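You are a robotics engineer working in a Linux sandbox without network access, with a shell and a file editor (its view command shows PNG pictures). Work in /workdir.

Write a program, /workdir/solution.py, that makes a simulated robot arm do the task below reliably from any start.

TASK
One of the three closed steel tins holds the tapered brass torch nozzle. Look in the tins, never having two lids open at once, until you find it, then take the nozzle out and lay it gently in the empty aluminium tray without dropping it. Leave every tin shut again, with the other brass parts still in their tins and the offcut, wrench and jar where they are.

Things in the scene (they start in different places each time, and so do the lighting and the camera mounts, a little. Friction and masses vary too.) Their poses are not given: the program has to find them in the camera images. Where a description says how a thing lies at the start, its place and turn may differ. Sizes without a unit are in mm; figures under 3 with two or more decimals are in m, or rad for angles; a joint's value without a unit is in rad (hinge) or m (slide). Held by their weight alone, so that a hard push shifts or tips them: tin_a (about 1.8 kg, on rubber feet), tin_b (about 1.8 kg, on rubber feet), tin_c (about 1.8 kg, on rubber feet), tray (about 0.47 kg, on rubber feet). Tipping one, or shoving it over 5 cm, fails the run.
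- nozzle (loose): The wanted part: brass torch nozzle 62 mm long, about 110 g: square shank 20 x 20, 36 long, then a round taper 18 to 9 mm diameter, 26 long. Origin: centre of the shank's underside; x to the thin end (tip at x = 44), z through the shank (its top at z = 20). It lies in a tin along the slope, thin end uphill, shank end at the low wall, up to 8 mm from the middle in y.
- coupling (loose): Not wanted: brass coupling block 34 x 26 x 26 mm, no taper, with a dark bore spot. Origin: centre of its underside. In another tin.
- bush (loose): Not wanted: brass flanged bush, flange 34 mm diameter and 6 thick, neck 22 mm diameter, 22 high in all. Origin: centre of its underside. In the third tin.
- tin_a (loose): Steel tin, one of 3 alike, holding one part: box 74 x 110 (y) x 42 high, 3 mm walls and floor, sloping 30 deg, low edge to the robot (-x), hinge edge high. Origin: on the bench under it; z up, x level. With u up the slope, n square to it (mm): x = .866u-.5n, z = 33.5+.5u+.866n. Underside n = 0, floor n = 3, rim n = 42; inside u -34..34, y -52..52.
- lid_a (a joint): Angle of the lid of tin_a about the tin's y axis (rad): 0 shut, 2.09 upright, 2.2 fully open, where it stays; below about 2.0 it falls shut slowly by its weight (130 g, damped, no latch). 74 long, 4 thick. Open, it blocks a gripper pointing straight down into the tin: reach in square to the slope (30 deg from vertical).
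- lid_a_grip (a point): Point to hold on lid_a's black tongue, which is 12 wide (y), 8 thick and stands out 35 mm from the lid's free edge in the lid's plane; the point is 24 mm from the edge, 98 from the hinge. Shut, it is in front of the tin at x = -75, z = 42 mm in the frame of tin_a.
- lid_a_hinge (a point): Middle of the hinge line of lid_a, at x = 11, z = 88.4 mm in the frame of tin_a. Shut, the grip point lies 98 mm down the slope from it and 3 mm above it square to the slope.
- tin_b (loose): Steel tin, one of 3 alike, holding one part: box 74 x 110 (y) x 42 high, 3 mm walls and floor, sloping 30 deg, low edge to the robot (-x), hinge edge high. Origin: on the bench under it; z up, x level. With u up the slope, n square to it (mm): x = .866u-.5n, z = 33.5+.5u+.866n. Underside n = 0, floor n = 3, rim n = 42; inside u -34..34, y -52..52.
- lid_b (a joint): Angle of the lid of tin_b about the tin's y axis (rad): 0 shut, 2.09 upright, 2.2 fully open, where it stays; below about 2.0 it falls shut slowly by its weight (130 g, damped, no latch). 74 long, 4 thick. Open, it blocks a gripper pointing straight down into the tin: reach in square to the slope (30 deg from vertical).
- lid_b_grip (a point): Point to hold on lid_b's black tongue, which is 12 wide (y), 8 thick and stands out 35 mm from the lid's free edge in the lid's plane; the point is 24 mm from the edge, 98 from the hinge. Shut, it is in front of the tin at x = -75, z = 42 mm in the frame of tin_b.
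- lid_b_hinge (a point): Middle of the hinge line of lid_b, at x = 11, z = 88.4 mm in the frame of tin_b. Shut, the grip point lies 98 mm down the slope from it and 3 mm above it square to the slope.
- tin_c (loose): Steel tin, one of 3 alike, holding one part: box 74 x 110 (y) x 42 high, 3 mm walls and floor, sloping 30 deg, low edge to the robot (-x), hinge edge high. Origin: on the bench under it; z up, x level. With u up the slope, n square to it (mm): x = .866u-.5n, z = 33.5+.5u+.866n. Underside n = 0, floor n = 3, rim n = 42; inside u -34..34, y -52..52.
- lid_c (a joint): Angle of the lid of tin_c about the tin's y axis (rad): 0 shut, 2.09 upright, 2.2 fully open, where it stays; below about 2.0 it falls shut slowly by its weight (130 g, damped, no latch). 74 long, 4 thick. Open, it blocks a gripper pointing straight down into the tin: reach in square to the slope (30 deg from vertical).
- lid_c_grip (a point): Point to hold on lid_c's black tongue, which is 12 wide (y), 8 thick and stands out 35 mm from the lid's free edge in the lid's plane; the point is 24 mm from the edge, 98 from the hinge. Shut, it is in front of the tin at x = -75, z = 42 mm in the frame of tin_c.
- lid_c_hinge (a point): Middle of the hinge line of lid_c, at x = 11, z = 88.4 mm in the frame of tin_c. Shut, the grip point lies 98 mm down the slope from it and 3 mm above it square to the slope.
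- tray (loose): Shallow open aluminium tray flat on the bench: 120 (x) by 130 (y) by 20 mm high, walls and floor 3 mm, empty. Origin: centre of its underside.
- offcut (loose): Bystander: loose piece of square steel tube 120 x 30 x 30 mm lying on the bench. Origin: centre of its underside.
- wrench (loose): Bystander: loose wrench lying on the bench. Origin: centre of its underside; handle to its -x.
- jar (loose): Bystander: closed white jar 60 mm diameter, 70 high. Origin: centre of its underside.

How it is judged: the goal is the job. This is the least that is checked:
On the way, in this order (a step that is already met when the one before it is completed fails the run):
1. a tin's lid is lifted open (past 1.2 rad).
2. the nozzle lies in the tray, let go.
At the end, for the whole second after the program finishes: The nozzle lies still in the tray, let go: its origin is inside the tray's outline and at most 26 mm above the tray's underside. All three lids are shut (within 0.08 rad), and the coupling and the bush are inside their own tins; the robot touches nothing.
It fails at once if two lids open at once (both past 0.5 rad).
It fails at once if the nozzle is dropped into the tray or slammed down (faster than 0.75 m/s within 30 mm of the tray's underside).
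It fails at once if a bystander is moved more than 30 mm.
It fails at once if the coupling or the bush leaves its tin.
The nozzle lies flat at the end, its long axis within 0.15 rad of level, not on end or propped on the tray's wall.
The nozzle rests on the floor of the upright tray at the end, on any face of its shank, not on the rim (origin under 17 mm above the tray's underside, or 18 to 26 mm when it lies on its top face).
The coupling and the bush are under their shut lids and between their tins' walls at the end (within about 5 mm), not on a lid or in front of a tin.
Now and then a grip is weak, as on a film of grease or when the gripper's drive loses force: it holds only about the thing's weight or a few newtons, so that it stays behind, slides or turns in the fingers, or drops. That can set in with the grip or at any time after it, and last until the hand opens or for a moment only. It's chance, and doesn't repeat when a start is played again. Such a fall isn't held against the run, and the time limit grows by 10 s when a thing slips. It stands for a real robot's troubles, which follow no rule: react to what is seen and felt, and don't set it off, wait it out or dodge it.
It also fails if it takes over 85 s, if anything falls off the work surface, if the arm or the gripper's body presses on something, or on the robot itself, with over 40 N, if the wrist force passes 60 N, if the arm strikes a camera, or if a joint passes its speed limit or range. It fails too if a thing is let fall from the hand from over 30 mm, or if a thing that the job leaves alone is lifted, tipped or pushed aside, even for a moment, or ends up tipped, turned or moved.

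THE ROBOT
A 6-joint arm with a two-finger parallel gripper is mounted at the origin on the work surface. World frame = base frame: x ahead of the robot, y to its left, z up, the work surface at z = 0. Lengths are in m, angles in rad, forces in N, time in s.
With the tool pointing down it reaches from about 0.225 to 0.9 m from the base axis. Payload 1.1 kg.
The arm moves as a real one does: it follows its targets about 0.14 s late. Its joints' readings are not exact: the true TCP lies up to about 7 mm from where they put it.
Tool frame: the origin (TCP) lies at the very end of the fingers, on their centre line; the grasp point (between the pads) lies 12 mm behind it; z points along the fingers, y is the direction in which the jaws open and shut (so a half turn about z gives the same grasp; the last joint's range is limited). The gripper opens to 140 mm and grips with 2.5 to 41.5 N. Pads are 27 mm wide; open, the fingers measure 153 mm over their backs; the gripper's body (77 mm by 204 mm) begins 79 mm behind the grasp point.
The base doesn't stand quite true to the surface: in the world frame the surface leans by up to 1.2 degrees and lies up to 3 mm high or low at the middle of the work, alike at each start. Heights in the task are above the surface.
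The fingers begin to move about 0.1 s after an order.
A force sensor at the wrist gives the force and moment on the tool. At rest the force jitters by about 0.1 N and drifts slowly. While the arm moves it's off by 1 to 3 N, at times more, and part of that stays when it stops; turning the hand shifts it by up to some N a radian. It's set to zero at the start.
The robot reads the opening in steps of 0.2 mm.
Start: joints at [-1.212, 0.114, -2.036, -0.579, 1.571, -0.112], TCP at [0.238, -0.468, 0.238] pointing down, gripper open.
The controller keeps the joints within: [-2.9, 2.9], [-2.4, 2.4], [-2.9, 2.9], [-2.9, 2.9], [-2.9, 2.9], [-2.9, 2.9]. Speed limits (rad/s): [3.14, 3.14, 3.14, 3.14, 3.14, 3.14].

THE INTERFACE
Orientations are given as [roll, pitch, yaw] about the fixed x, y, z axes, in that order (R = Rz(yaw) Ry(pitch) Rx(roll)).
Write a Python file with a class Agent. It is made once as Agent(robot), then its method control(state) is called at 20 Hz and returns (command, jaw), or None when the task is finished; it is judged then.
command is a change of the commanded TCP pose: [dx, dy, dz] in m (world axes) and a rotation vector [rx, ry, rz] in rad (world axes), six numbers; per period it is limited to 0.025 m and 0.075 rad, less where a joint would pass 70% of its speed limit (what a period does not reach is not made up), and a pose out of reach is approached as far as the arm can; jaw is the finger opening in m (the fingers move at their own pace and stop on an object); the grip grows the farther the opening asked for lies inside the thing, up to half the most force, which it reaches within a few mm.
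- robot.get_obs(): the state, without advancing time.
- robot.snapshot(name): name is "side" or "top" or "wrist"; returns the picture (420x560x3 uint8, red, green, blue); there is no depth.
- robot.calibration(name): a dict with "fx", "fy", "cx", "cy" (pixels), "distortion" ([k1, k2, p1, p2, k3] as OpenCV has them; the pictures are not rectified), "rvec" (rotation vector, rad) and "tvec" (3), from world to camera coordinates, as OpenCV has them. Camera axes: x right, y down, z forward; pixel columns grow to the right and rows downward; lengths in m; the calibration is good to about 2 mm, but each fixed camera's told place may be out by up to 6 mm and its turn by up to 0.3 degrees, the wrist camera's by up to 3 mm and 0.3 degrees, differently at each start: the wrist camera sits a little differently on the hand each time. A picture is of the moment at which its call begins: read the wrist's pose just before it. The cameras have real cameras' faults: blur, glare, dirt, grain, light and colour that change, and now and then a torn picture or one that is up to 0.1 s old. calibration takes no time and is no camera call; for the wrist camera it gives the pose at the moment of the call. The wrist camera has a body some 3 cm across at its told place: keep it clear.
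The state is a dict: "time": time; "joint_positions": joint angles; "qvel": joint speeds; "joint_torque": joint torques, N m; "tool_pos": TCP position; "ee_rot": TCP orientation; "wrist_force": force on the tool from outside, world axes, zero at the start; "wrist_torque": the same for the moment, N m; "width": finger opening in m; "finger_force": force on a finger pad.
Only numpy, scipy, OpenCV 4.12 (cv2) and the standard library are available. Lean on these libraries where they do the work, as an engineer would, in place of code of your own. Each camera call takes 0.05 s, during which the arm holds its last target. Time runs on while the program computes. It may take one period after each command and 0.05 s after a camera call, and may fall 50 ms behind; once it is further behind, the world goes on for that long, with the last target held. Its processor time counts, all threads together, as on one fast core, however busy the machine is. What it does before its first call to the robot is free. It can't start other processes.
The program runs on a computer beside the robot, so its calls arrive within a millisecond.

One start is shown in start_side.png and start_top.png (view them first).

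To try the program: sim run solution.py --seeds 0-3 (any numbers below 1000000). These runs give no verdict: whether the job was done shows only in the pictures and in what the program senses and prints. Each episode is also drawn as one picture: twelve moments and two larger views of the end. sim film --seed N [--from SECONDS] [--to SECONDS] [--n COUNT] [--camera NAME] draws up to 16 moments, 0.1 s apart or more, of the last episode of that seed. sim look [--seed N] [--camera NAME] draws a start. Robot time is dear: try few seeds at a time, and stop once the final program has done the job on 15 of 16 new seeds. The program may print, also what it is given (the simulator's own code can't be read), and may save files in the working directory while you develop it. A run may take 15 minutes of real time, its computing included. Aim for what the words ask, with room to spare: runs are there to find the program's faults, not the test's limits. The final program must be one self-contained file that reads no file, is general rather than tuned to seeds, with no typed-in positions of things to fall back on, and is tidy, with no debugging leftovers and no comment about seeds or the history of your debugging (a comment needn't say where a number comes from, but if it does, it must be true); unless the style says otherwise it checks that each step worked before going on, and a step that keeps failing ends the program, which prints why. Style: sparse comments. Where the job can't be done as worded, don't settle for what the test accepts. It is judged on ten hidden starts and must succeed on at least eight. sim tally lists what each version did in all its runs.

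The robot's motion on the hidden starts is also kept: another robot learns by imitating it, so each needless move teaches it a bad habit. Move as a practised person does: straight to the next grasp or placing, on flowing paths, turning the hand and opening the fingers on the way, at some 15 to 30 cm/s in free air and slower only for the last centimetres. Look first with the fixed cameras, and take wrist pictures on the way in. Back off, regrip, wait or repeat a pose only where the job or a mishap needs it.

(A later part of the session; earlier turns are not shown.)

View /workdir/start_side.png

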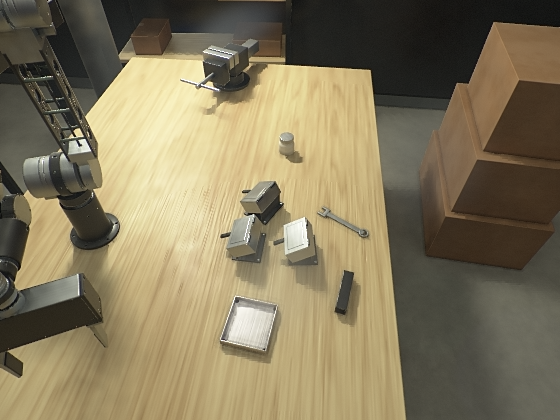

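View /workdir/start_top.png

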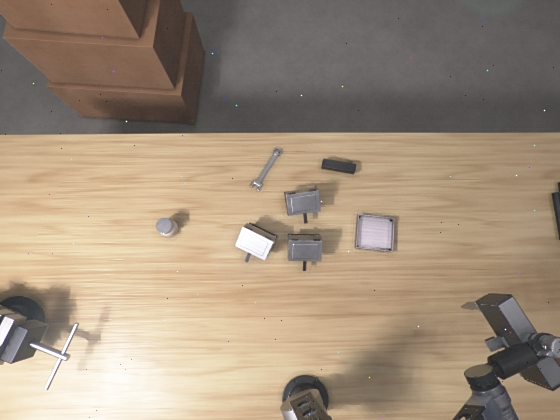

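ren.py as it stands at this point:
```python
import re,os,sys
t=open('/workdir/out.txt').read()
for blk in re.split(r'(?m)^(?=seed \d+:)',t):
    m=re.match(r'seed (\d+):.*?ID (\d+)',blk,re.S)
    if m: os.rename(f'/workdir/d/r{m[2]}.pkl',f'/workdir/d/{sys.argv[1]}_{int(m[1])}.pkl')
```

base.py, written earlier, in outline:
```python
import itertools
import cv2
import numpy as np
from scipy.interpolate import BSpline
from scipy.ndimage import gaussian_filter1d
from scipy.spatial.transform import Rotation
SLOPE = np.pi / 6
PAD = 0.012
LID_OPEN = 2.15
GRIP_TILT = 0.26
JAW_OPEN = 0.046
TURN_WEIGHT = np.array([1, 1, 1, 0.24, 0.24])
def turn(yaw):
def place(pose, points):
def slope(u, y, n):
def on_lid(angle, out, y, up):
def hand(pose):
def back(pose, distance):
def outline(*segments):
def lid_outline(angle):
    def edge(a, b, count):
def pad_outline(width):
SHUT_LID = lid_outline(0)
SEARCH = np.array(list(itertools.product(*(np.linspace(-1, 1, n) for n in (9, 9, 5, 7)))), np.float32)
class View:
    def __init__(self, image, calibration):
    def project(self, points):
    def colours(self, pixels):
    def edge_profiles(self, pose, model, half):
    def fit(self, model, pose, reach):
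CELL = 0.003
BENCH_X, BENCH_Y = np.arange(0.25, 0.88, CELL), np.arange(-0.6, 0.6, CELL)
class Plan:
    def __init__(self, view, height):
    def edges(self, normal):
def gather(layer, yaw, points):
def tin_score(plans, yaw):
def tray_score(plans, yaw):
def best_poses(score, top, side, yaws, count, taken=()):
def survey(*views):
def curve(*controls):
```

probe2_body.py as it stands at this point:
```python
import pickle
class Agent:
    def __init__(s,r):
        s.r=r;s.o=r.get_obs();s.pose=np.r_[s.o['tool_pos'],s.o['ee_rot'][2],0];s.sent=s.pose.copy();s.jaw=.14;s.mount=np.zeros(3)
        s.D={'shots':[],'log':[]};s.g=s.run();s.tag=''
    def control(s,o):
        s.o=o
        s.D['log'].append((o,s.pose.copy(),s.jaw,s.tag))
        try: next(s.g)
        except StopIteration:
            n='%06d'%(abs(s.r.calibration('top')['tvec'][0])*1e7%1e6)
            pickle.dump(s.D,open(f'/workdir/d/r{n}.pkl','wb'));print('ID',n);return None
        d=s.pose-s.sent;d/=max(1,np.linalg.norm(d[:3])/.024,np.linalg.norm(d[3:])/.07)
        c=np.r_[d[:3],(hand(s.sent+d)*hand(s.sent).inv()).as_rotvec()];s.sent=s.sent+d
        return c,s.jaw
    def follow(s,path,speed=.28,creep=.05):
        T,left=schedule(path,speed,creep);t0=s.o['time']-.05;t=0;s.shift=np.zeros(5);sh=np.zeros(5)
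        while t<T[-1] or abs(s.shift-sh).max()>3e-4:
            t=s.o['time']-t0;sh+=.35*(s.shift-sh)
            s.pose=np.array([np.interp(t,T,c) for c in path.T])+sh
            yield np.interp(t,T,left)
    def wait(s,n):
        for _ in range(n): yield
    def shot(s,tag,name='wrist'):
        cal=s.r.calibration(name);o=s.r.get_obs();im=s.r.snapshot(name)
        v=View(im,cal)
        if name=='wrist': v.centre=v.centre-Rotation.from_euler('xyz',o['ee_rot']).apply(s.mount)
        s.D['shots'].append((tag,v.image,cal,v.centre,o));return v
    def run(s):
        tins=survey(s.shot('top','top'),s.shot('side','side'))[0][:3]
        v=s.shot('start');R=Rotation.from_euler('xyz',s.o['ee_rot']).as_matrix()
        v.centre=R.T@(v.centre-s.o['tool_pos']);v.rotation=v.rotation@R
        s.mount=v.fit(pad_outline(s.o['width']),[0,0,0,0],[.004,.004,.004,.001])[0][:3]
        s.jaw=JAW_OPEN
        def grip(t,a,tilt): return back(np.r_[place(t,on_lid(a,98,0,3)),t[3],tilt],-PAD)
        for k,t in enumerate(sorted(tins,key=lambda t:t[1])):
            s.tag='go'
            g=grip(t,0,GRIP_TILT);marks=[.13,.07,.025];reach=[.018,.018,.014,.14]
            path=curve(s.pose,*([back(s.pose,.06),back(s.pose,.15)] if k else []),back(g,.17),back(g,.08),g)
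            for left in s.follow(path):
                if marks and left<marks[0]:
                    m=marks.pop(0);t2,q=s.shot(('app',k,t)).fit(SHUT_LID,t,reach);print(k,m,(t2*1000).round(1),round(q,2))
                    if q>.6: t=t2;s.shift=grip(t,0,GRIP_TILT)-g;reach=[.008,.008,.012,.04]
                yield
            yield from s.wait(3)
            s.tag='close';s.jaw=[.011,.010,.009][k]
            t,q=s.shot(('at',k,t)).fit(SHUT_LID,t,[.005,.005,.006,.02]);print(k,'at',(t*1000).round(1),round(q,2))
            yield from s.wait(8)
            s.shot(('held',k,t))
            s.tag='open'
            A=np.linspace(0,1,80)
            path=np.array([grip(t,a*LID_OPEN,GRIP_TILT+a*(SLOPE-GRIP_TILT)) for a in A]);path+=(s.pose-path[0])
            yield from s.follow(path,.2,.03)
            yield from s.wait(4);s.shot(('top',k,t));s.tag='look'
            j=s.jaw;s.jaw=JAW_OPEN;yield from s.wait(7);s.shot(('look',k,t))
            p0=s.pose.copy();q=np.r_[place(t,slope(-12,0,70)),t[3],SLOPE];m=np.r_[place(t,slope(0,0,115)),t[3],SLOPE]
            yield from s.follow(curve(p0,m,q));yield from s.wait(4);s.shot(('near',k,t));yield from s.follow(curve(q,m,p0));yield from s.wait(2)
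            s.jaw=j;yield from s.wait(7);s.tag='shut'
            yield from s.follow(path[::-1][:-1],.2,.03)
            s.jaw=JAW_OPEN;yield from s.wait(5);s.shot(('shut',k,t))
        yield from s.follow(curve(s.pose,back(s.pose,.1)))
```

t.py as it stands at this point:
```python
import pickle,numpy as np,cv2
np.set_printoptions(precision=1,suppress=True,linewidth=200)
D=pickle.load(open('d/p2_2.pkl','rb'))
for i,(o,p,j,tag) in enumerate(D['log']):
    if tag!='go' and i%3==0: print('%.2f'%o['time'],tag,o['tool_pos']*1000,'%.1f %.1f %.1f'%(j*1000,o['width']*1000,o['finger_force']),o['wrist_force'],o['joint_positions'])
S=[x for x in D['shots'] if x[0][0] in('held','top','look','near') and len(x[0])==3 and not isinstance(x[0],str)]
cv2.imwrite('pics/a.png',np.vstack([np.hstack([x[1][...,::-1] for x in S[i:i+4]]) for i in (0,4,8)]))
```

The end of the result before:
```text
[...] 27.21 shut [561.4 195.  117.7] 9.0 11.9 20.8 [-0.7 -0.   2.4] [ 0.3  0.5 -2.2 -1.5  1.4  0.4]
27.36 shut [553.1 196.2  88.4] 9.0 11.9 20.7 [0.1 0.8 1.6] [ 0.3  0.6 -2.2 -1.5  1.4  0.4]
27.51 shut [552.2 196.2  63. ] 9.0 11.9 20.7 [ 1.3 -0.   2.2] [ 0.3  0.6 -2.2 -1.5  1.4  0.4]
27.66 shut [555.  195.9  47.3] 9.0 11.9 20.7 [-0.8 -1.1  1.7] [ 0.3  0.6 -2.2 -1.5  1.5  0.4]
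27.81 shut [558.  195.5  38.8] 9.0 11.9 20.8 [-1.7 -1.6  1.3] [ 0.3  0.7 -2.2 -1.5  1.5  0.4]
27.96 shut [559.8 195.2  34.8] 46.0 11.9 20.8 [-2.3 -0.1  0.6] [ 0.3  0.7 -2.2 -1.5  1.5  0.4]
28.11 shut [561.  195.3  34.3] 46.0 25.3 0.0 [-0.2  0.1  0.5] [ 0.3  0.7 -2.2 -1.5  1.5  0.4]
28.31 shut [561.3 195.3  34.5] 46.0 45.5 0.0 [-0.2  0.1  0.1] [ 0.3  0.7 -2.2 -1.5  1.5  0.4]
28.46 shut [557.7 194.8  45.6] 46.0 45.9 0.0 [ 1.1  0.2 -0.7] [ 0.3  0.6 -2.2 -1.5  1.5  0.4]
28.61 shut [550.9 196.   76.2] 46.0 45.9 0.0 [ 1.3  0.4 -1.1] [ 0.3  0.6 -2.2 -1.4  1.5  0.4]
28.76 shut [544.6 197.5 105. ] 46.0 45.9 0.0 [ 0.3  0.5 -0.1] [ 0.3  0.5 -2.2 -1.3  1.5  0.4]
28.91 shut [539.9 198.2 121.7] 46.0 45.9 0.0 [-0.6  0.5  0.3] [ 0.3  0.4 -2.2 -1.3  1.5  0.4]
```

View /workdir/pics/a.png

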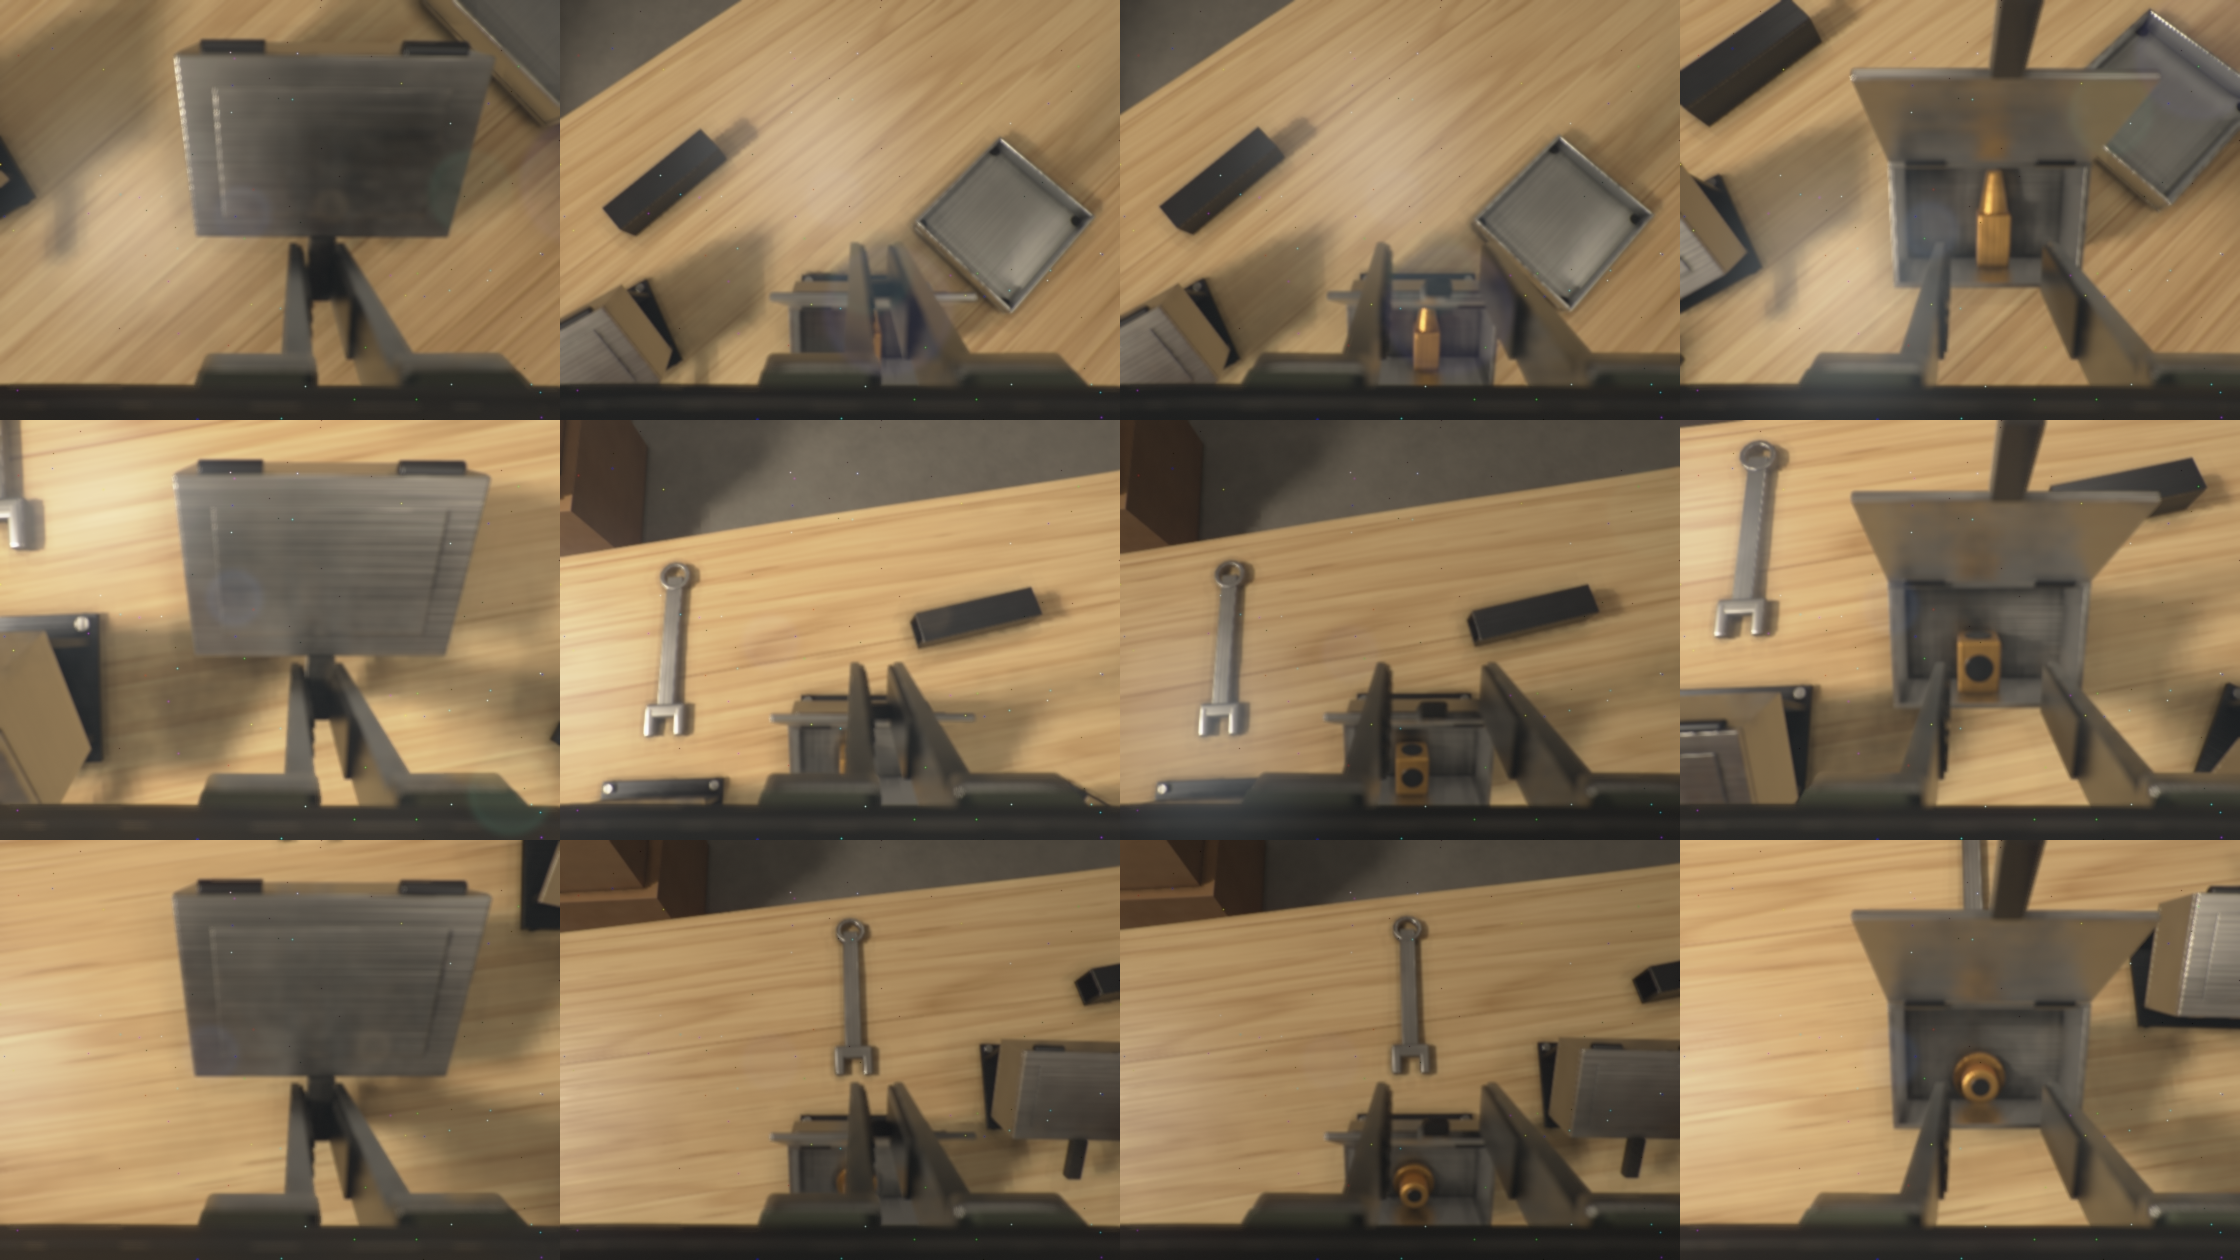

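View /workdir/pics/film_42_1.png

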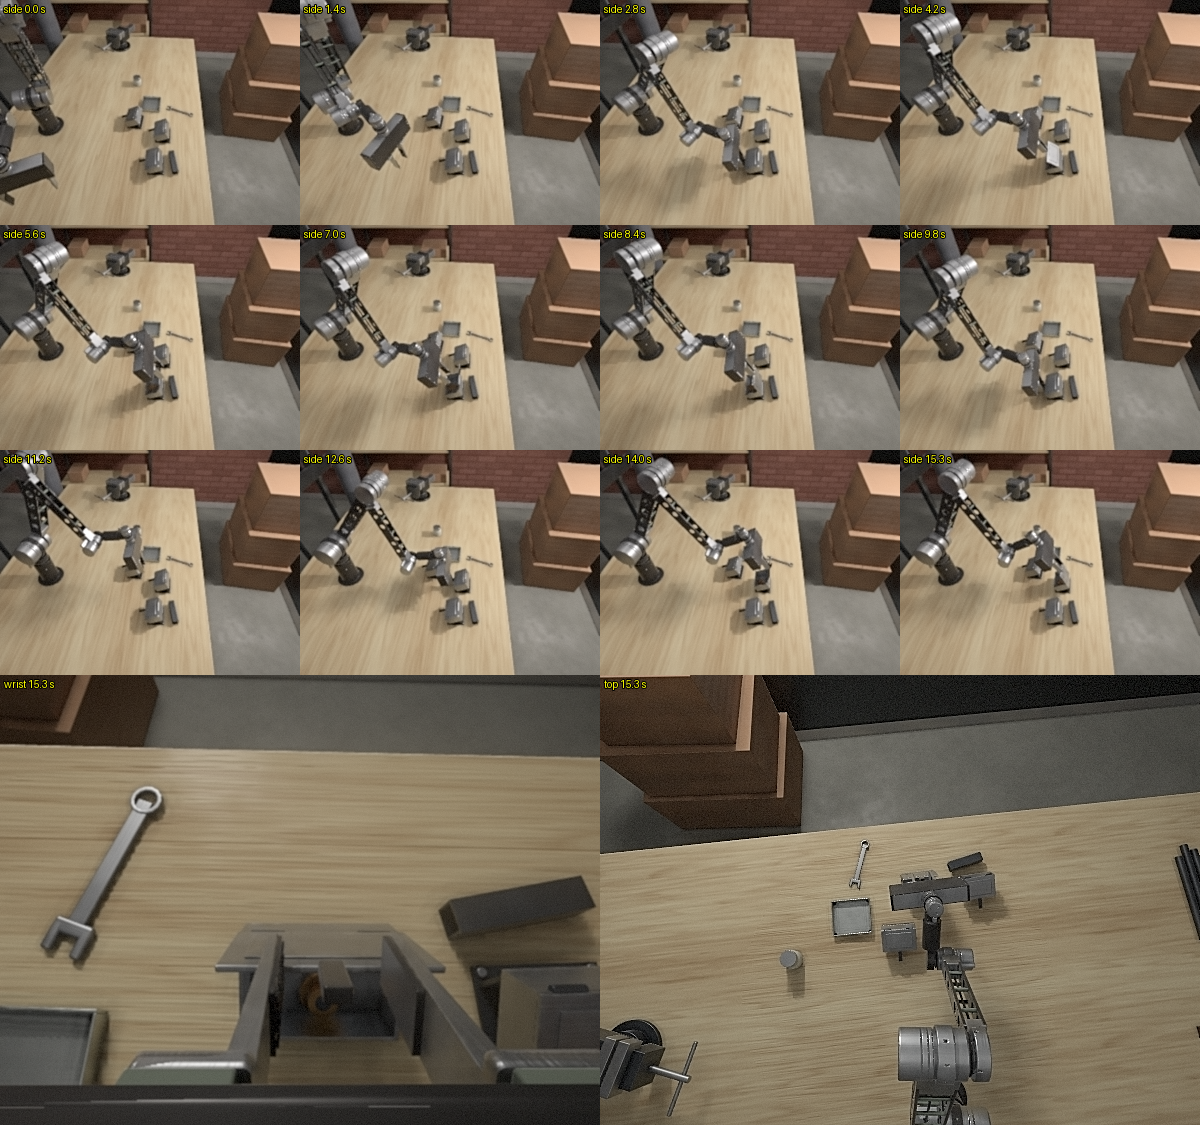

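```bash
cd /workdir; python3 - <<'E'
s=open('probe2_body.py').read()
i=s.index("            yield from s.wait(3)\n            s.tag='close'")
s=s[:i]+'''            yield from s.wait(3)
            s.tag='close';s.jaw=[.0118,.0116,.0114][k]
            t,q=s.shot(('at',k,t)).fit(SHUT_LID,t,[.005,.005,.006,.02]);print(k,'at',(t*1000).round(1),round(q,2))
            yield from s.follow(curve(s.pose,grip(t,0,GRIP_TILT)))
            yield from s.wait(6)
            s.tag='open'
            A=np.linspace(0,1,80);end=LID_OPEN
            path=np.array([grip(t,a*end,GRIP_TILT+a*(SLOPE-GRIP_TILT)) for a in A])
            yield from s.follow(path,.2,.03)
            yield from s.wait(4);s.shot(('top',k,t));s.tag='look'
            j=s.jaw;s.jaw=JAW_OPEN;yield from s.wait(6);s.shot(('look',k,t))
            s.jaw=j;yield from s.wait(7);s.tag='shut'
            if k==1:
                yield from s.follow(path[::-1][:14],.2,.03);s.jaw=JAW_OPEN;s.tag='fall';yield from s.wait(2)
                yield from s.follow(curve(s.pose,np.r_[place(t,slope(10,0,170)),t[3],SLOPE]))
                for _ in range(12):
                    s.shot(('fall',k,t));yield from s.wait(4)
                continue
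            yield from s.follow(path[::-1][:-1],.2,.03)
            s.jaw=JAW_OPEN;yield from s.wait(5);s.shot(('shut',k,t))
        yield from s.follow(curve(s.pose,back(s.pose,.1)))
'''
s=s.replace("if q>.6: t=t2","if q>.6 and (t2[2]>t[2]-.004 or m>.1): t=t2").replace("*([back(s.pose,.06),back(s.pose,.15)] if k else [])","*([back(s.pose,.06),back(s.pose,.15)] if k==1 else [])")
open('probe3_body.py','w').write(s)
E
cat base.py probe3_body.py > probe3.py; sim run probe3.py --seeds 6-7 > out.txt; cat out.txt; python3 ren.py p3
cat > t.py <<'E'
import pickle,numpy as np,cv2
np.set_printoptions(precision=1,suppress=True,linewidth=200)
D=pickle.load(open('d/p3_6.pkl','rb'))
for i,(o,p,j,tag) in enumerate(D['log']):
    if tag in('open','shut') and i%4==0: print('%.2f'%o['time'],tag,o['tool_pos']*1000,'%.1f %.1f %.1f'%(j*1000,o['width']*1000,o['finger_force']),o['wrist_force'])
S=[]
for s in (6,7):
    D=pickle.load(open(f'd/p3_{s}.pkl','rb'))
    S+=[x[1][180:,140:470,::-1] for x in D['shots'] if x[0][0] in('top','look')]
cv2.imwrite('pics/a.png',np.vstack([np.hstack(S[i:i+6]) for i in (0,6)]))
S=[x[1][60:,140:470,::-1] for x in D['shots'] if x[0][0]=='fall']
cv2.imwrite('pics/b.png',np.vstack([np.hstack(S[i:i+6]) for i in (0,6)]))
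E
python3 t.py
```

View /workdir/pics/a.png

View /workdir/pics/b.png

```text
seed 6: ran (26.55 s, 0.3 s of it while the program computed)
  peaks (forces smoothed over 0.04 s; joint_speed as a share of its limit): {'wrist_N': 8.64, 'joint_speed': 0.32}
  printed:
    0 0.13 [646.9  -5.7   9.  -76.1] 0.77
    0 0.07 [647.5  -4.4   5.8 -76.4] 0.8
    0 0.025 [648.4  -4.3   2.7 -72.9] 0.99
    0 at [648.3  -4.9   2.5 -75.6] 1.0
    1 0.13 [559.2 148.5   8.8  18.2] 0.82
    1 0.07 [559.6 148.7   3.6  24.8] 1.0
    1 0.025 [559.9 148.5   2.8  26.7] 1.0
    1 at [559.9 147.9   3.   23.4] 1.0
    2 0.13 [463.8 332.3   8.9 130.8] 0.77
    2 0.07 [463.8 333.2   5.9 129.4] 0.8
    2 0.025 [464.3 333.2   3.6 133.1] 0.96
    2 at [464.6 332.6   3.5 128.8] 1.0
    ID 775457
seed 7: ran (25.52 s, 0.27 s of it while the program computed)
  peaks (forces smoothed over 0.04 s; joint_speed as a share of its limit): {'wrist_N': 8.0, 'joint_speed': 0.3}
  printed:
    0 0.13 [ 584.  -248.4    3.7  -94.7] 0.89
    0 0.07 [ 584.1 -248.4    3.8  -92.1] 0.82
    0 0.025 [ 584.  -248.3    3.6  -93.7] 0.93
    0 at [ 583.7 -248.6    3.6  -96.8] 0.92
    1 0.13 [620.2 -62.1   4.5 112.2] 0.78
    1 0.07 [620.6 -62.    2.1 121.1] 1.0
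    1 0.025 [620.6 -62.2   2.4 121.3] 1.0
    1 at [621.1 -62.4   1.6 120.8] 1.0
    2 0.13 [638.5  94.7   3.2 176.5] 0.84
    2 0.07 [638.7  95.3   2.4 177.8] 1.0
    2 0.025 [644.6  98.9 -14.7 176.4] 1.0
    2 at [638.9  95.    2.4 178.6] 1.0
    ID 297598
seed 6 drawn, picture: /workdir/pics/film_44_6.png
seed 7 drawn, picture: /workdir/pics/film_44_7.png
2 run
3.85 open [575.3   0.7  35.9] 11.8 11.9 6.8 [ 1.3  0.9 -2.2]
4.05 open [567.1   1.5  61.1] 11.8 11.9 6.7 [-0.8 -0.9 -2.3]
4.25 open [568.    1.5  99.2] 11.8 11.9 6.6 [ 1.5  0.  -2. ]
4.45 open [582.    0.5 133.4] 11.8 11.9 6.2 [-2.2  2.  -1. ]
4.65 open [609.8  -1.7 161.4] 11.8 11.9 6.0 [-2.2  1.8 -0.3]
4.85 open [641.5  -4.1 176.9] 11.8 11.9 6.1 [-1.5  3.1  1.6]
5.05 open [662.2  -5.7 180.5] 11.8 11.9 6.3 [-1.4  3.1  4.5]
5.25 open [672.1  -6.4 180.5] 11.8 11.9 6.5 [-1.   3.3  4.7]
5.45 open [674.6  -6.6 180.4] 11.8 11.9 6.5 [-0.6  3.4  5. ]
6.35 shut [672.9  -6.6 178.1] 11.8 11.9 6.3 [1.5 4.6 1.5]
6.55 shut [652.1  -4.9 176.3] 11.8 11.9 6.4 [ 1.   1.  -0.6]
6.75 shut [616.6  -2.2 164. ] 11.8 11.9 6.1 [ 3.   3.1 -3.9]
6.95 shut [588.6  -0.1 142.1] 11.8 11.9 6.2 [2.4 2.6 0.3]
7.15 shut [570.5   1.2 108.6] 11.8 11.9 6.5 [-1.1  2.2  1.6]
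7.35 shut [565.2   1.5  71.9] 11.8 11.9 6.4 [1.4 3.4 1.6]
7.55 shut [568.9   1.1  49.1] 11.8 11.9 6.4 [-0.1  3.9 -0.2]
7.75 shut [572.8   0.8  38.7] 11.8 11.9 6.4 [0.2 5.4 0.4]
7.95 shut [574.1  -0.7  35.5] 46.0 16.6 0.0 [-0.6 -1.1  0.2]
10.80 open [487.2 146.3  33.5] 11.6 11.9 12.6 [-3.9 -0.8  1.2]
11.00 open [484.5 146.1  39.6] 11.6 11.9 12.5 [ 0.1  2.4 -2.3]
11.20 open [477.9 146.   71.2] 11.6 11.9 12.7 [ 0.9  2.  -3.1]
11.40 open [482.6 146.  109.3] 11.6 11.9 12.8 [ 2.   3.3 -3.9]
11.60 open [499.5 146.6 141.9] 11.6 11.9 12.3 [-0.9 -0.6 -2.3]
11.80 open [529.  147.3 166.9] 11.6 11.9 12.1 [-1.2 -0.4 -0.3]
12.00 open [559.3 148.1 179. ] 11.6 11.9 12.2 [-3.2 -1.3  3.3]
12.20 open [577.4 148.5 181.3] 11.6 11.9 12.4 [-1.7  0.4  6.2]
12.40 open [585.2 148.7 181.2] 11.6 11.9 12.4 [-1.7  0.5  5.9]
13.50 shut [582.6 148.4 178.9] 11.6 11.9 12.6 [1.2 4.5 0.6]
13.70 shut [564.3 147.8 177.4] 11.6 11.9 12.5 [ 0.8  4.1 -3.8]
13.90 shut [553.2 147.4 175.2] 11.6 11.9 12.5 [ 1.9  3.6 -5.9]
20.10 open [393.  323.4  34.7] 11.4 11.9 18.9 [-1.7  0.6  0.7]
20.30 open [388.5 322.7  46.1] 11.4 11.9 18.9 [ 0.9  3.7 -4.4]
20.50 open [383.5 321.9  81.2] 11.4 11.9 19.3 [ 0.5  4.1 -3.3]
20.70 open [390.8 322.8 118.2] 11.4 11.9 19.1 [ 2.7  1.8 -4.8]
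20.90 open [410.4 325.4 148.7] 11.4 11.9 18.3 [-3.7  0.5 -0.9]
21.10 open [442.5 329.7 171.8] 11.4 11.9 18.3 [-2.9 -2.5  3.2]
21.30 open [470.5 333.4 180.7] 11.4 11.9 18.4 [-3.2 -1.   5.7]
21.50 open [485.5 335.4 182.1] 11.4 11.9 18.3 [-2.  -0.7  5.9]
21.70 open [491.3 336.2 182.1] 11.4 11.9 18.3 [-2.2 -0.2  6.2]
22.60 shut [490.1 335.8 179.1] 11.4 11.9 9.9 [-0.8  2.2  0.6]
22.80 shut [483.  334.9 178.9] 11.4 11.9 18.9 [ 2.3  3.4 -0.7]
23.00 shut [450.5 330.4 172.9] 11.4 11.9 18.3 [ 4.   5.3 -4.5]
23.20 shut [418.7 326.3 156.6] 11.4 11.9 18.5 [ 3.8  2.1 -3.1]
23.40 shut [396.2 323.6 129.6] 11.4 11.9 19.2 [-2.9 -0.4  4.2]
23.60 shut [382.8 321.9  92.5] 11.4 11.9 19.0 [-2.  -1.3  4.4]
23.80 shut [382.2 321.8  60.6] 11.4 11.9 18.5 [-1.   1.6  2.5]
24.00 shut [386.4 322.5  44.1] 11.4 11.9 18.5 [-2.8  1.8 -0. ]
24.20 shut [389.5 322.9  37.2] 46.0 11.9 18.5 [-5.6  1.6 -0.6]
24.40 shut [392.5 322.7  37.4] 46.0 35.4 0.0 [-0.   0.1  0.1]
24.65 shut [390.8 321.9  41.9] 46.0 45.9 0.0 [-0.6  1.  -1.1]
24.85 shut [382.1 321.1  78.8] 46.0 45.9 0.0 [-1.2  0.5 -0.8]
25.05 shut [373.9 320.6 114.3] 46.0 45.9 0.0 [-0.5  0.3 -0.1]
25.25 shut [368.7 319.8 130.8] 46.0 45.9 0.0 [-0.5 -0.2  0.4]
```

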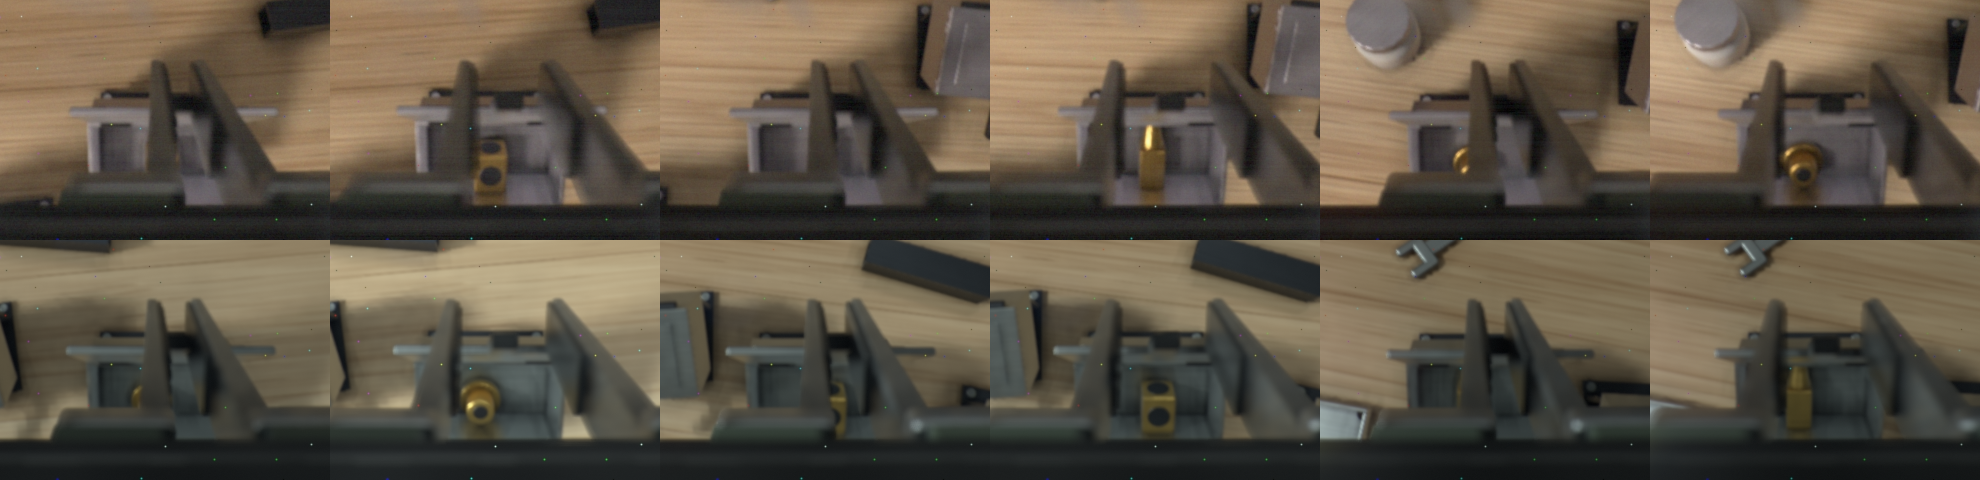

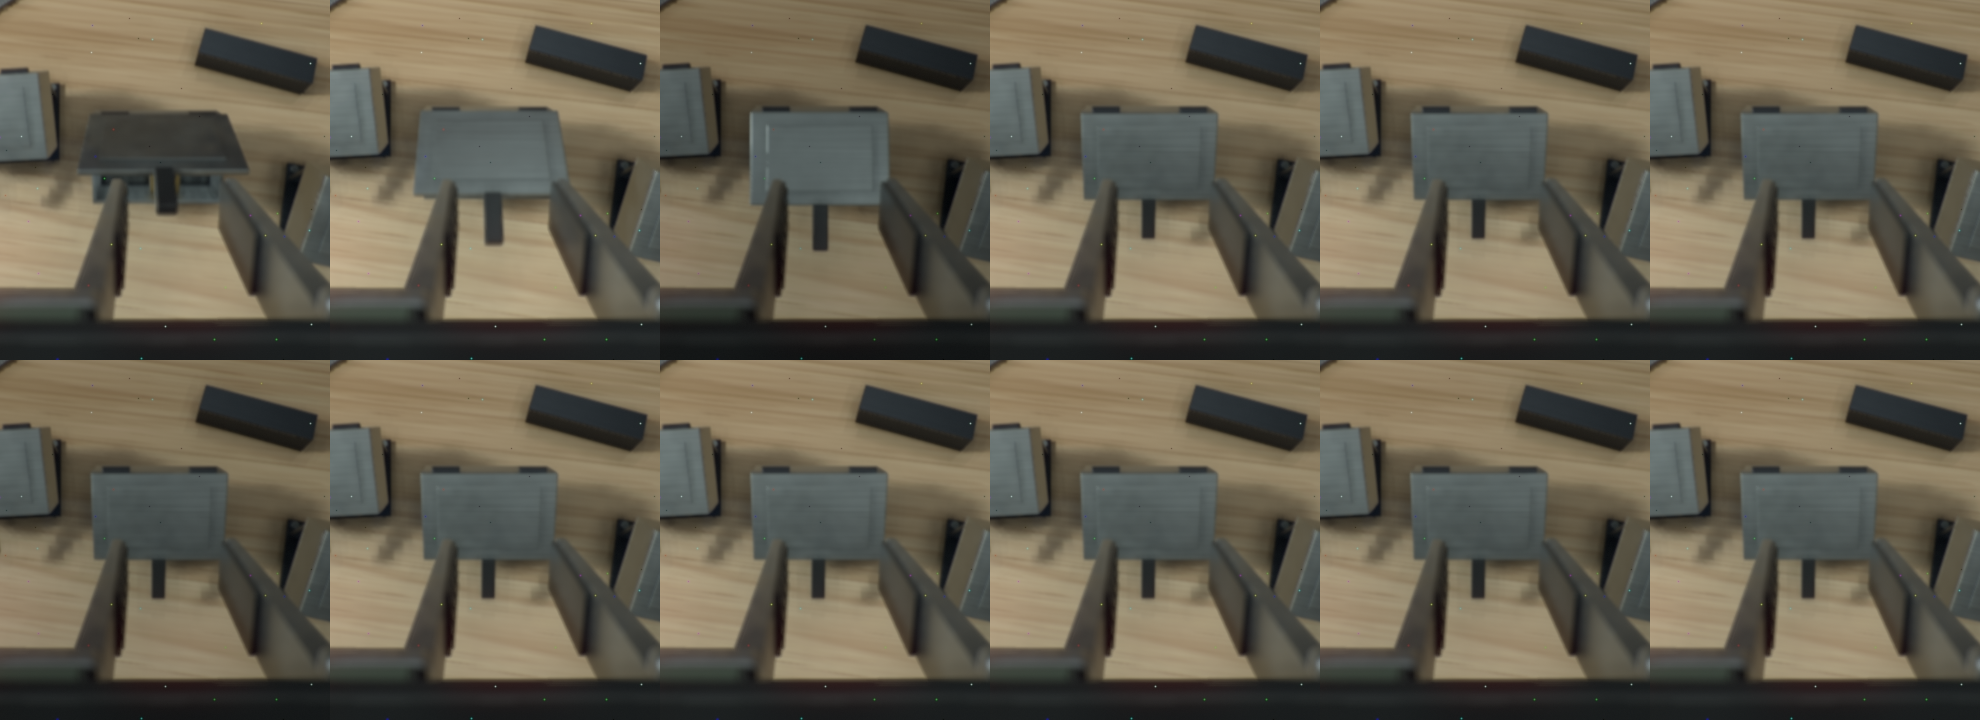

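```bash
cd /workdir; cat > t.py <<'E'
from base import *
import pickle
out=[]
for c,(x0,y0) in (('side',(0,220)),('top',(380,240))):
    D=pickle.load(open('d/start08.pkl','rb'));o=D['obs'];R=Rotation.from_euler('xyz',o['ee_rot'])
    v=View(D[c][0],D[c+'_cal']);b=cv2.resize((255*(v.image[y0:y0+180,x0:x0+180,::-1]/255.)**.6).astype(np.uint8),None,fx=5,fy=5,interpolation=cv2.INTER_CUBIC)
    for box,col in ((((-20,20),(-102,102),(-180,-110)),(0,255,0)),(((-57,-20),(-20,20),(-150,-110)),(0,0,255)),(((-13,13),(70,77),(-91,0)),(255,0,0))):
        P=np.array(list(itertools.product(*box)))/1000
        px=(v.project(o['tool_pos']+R.apply(P))-[x0,y0])*5+2
        for i in range(8):
            for j in (1,2,4):
                if not i&j: cv2.line(b,tuple(px[i].astype(int).tolist()),tuple(px[i|j].astype(int).tolist()),col,1)
    out.append(b)
cv2.imwrite('pics/a.png',np.hstack(out))
E
python3 t.py; sim film --seed 6 --from 3.5 --to 5.6 --n 4 --camera side
```

View /workdir/pics/a.png

```text
picture: /workdir/pics/part_1_6.png
```

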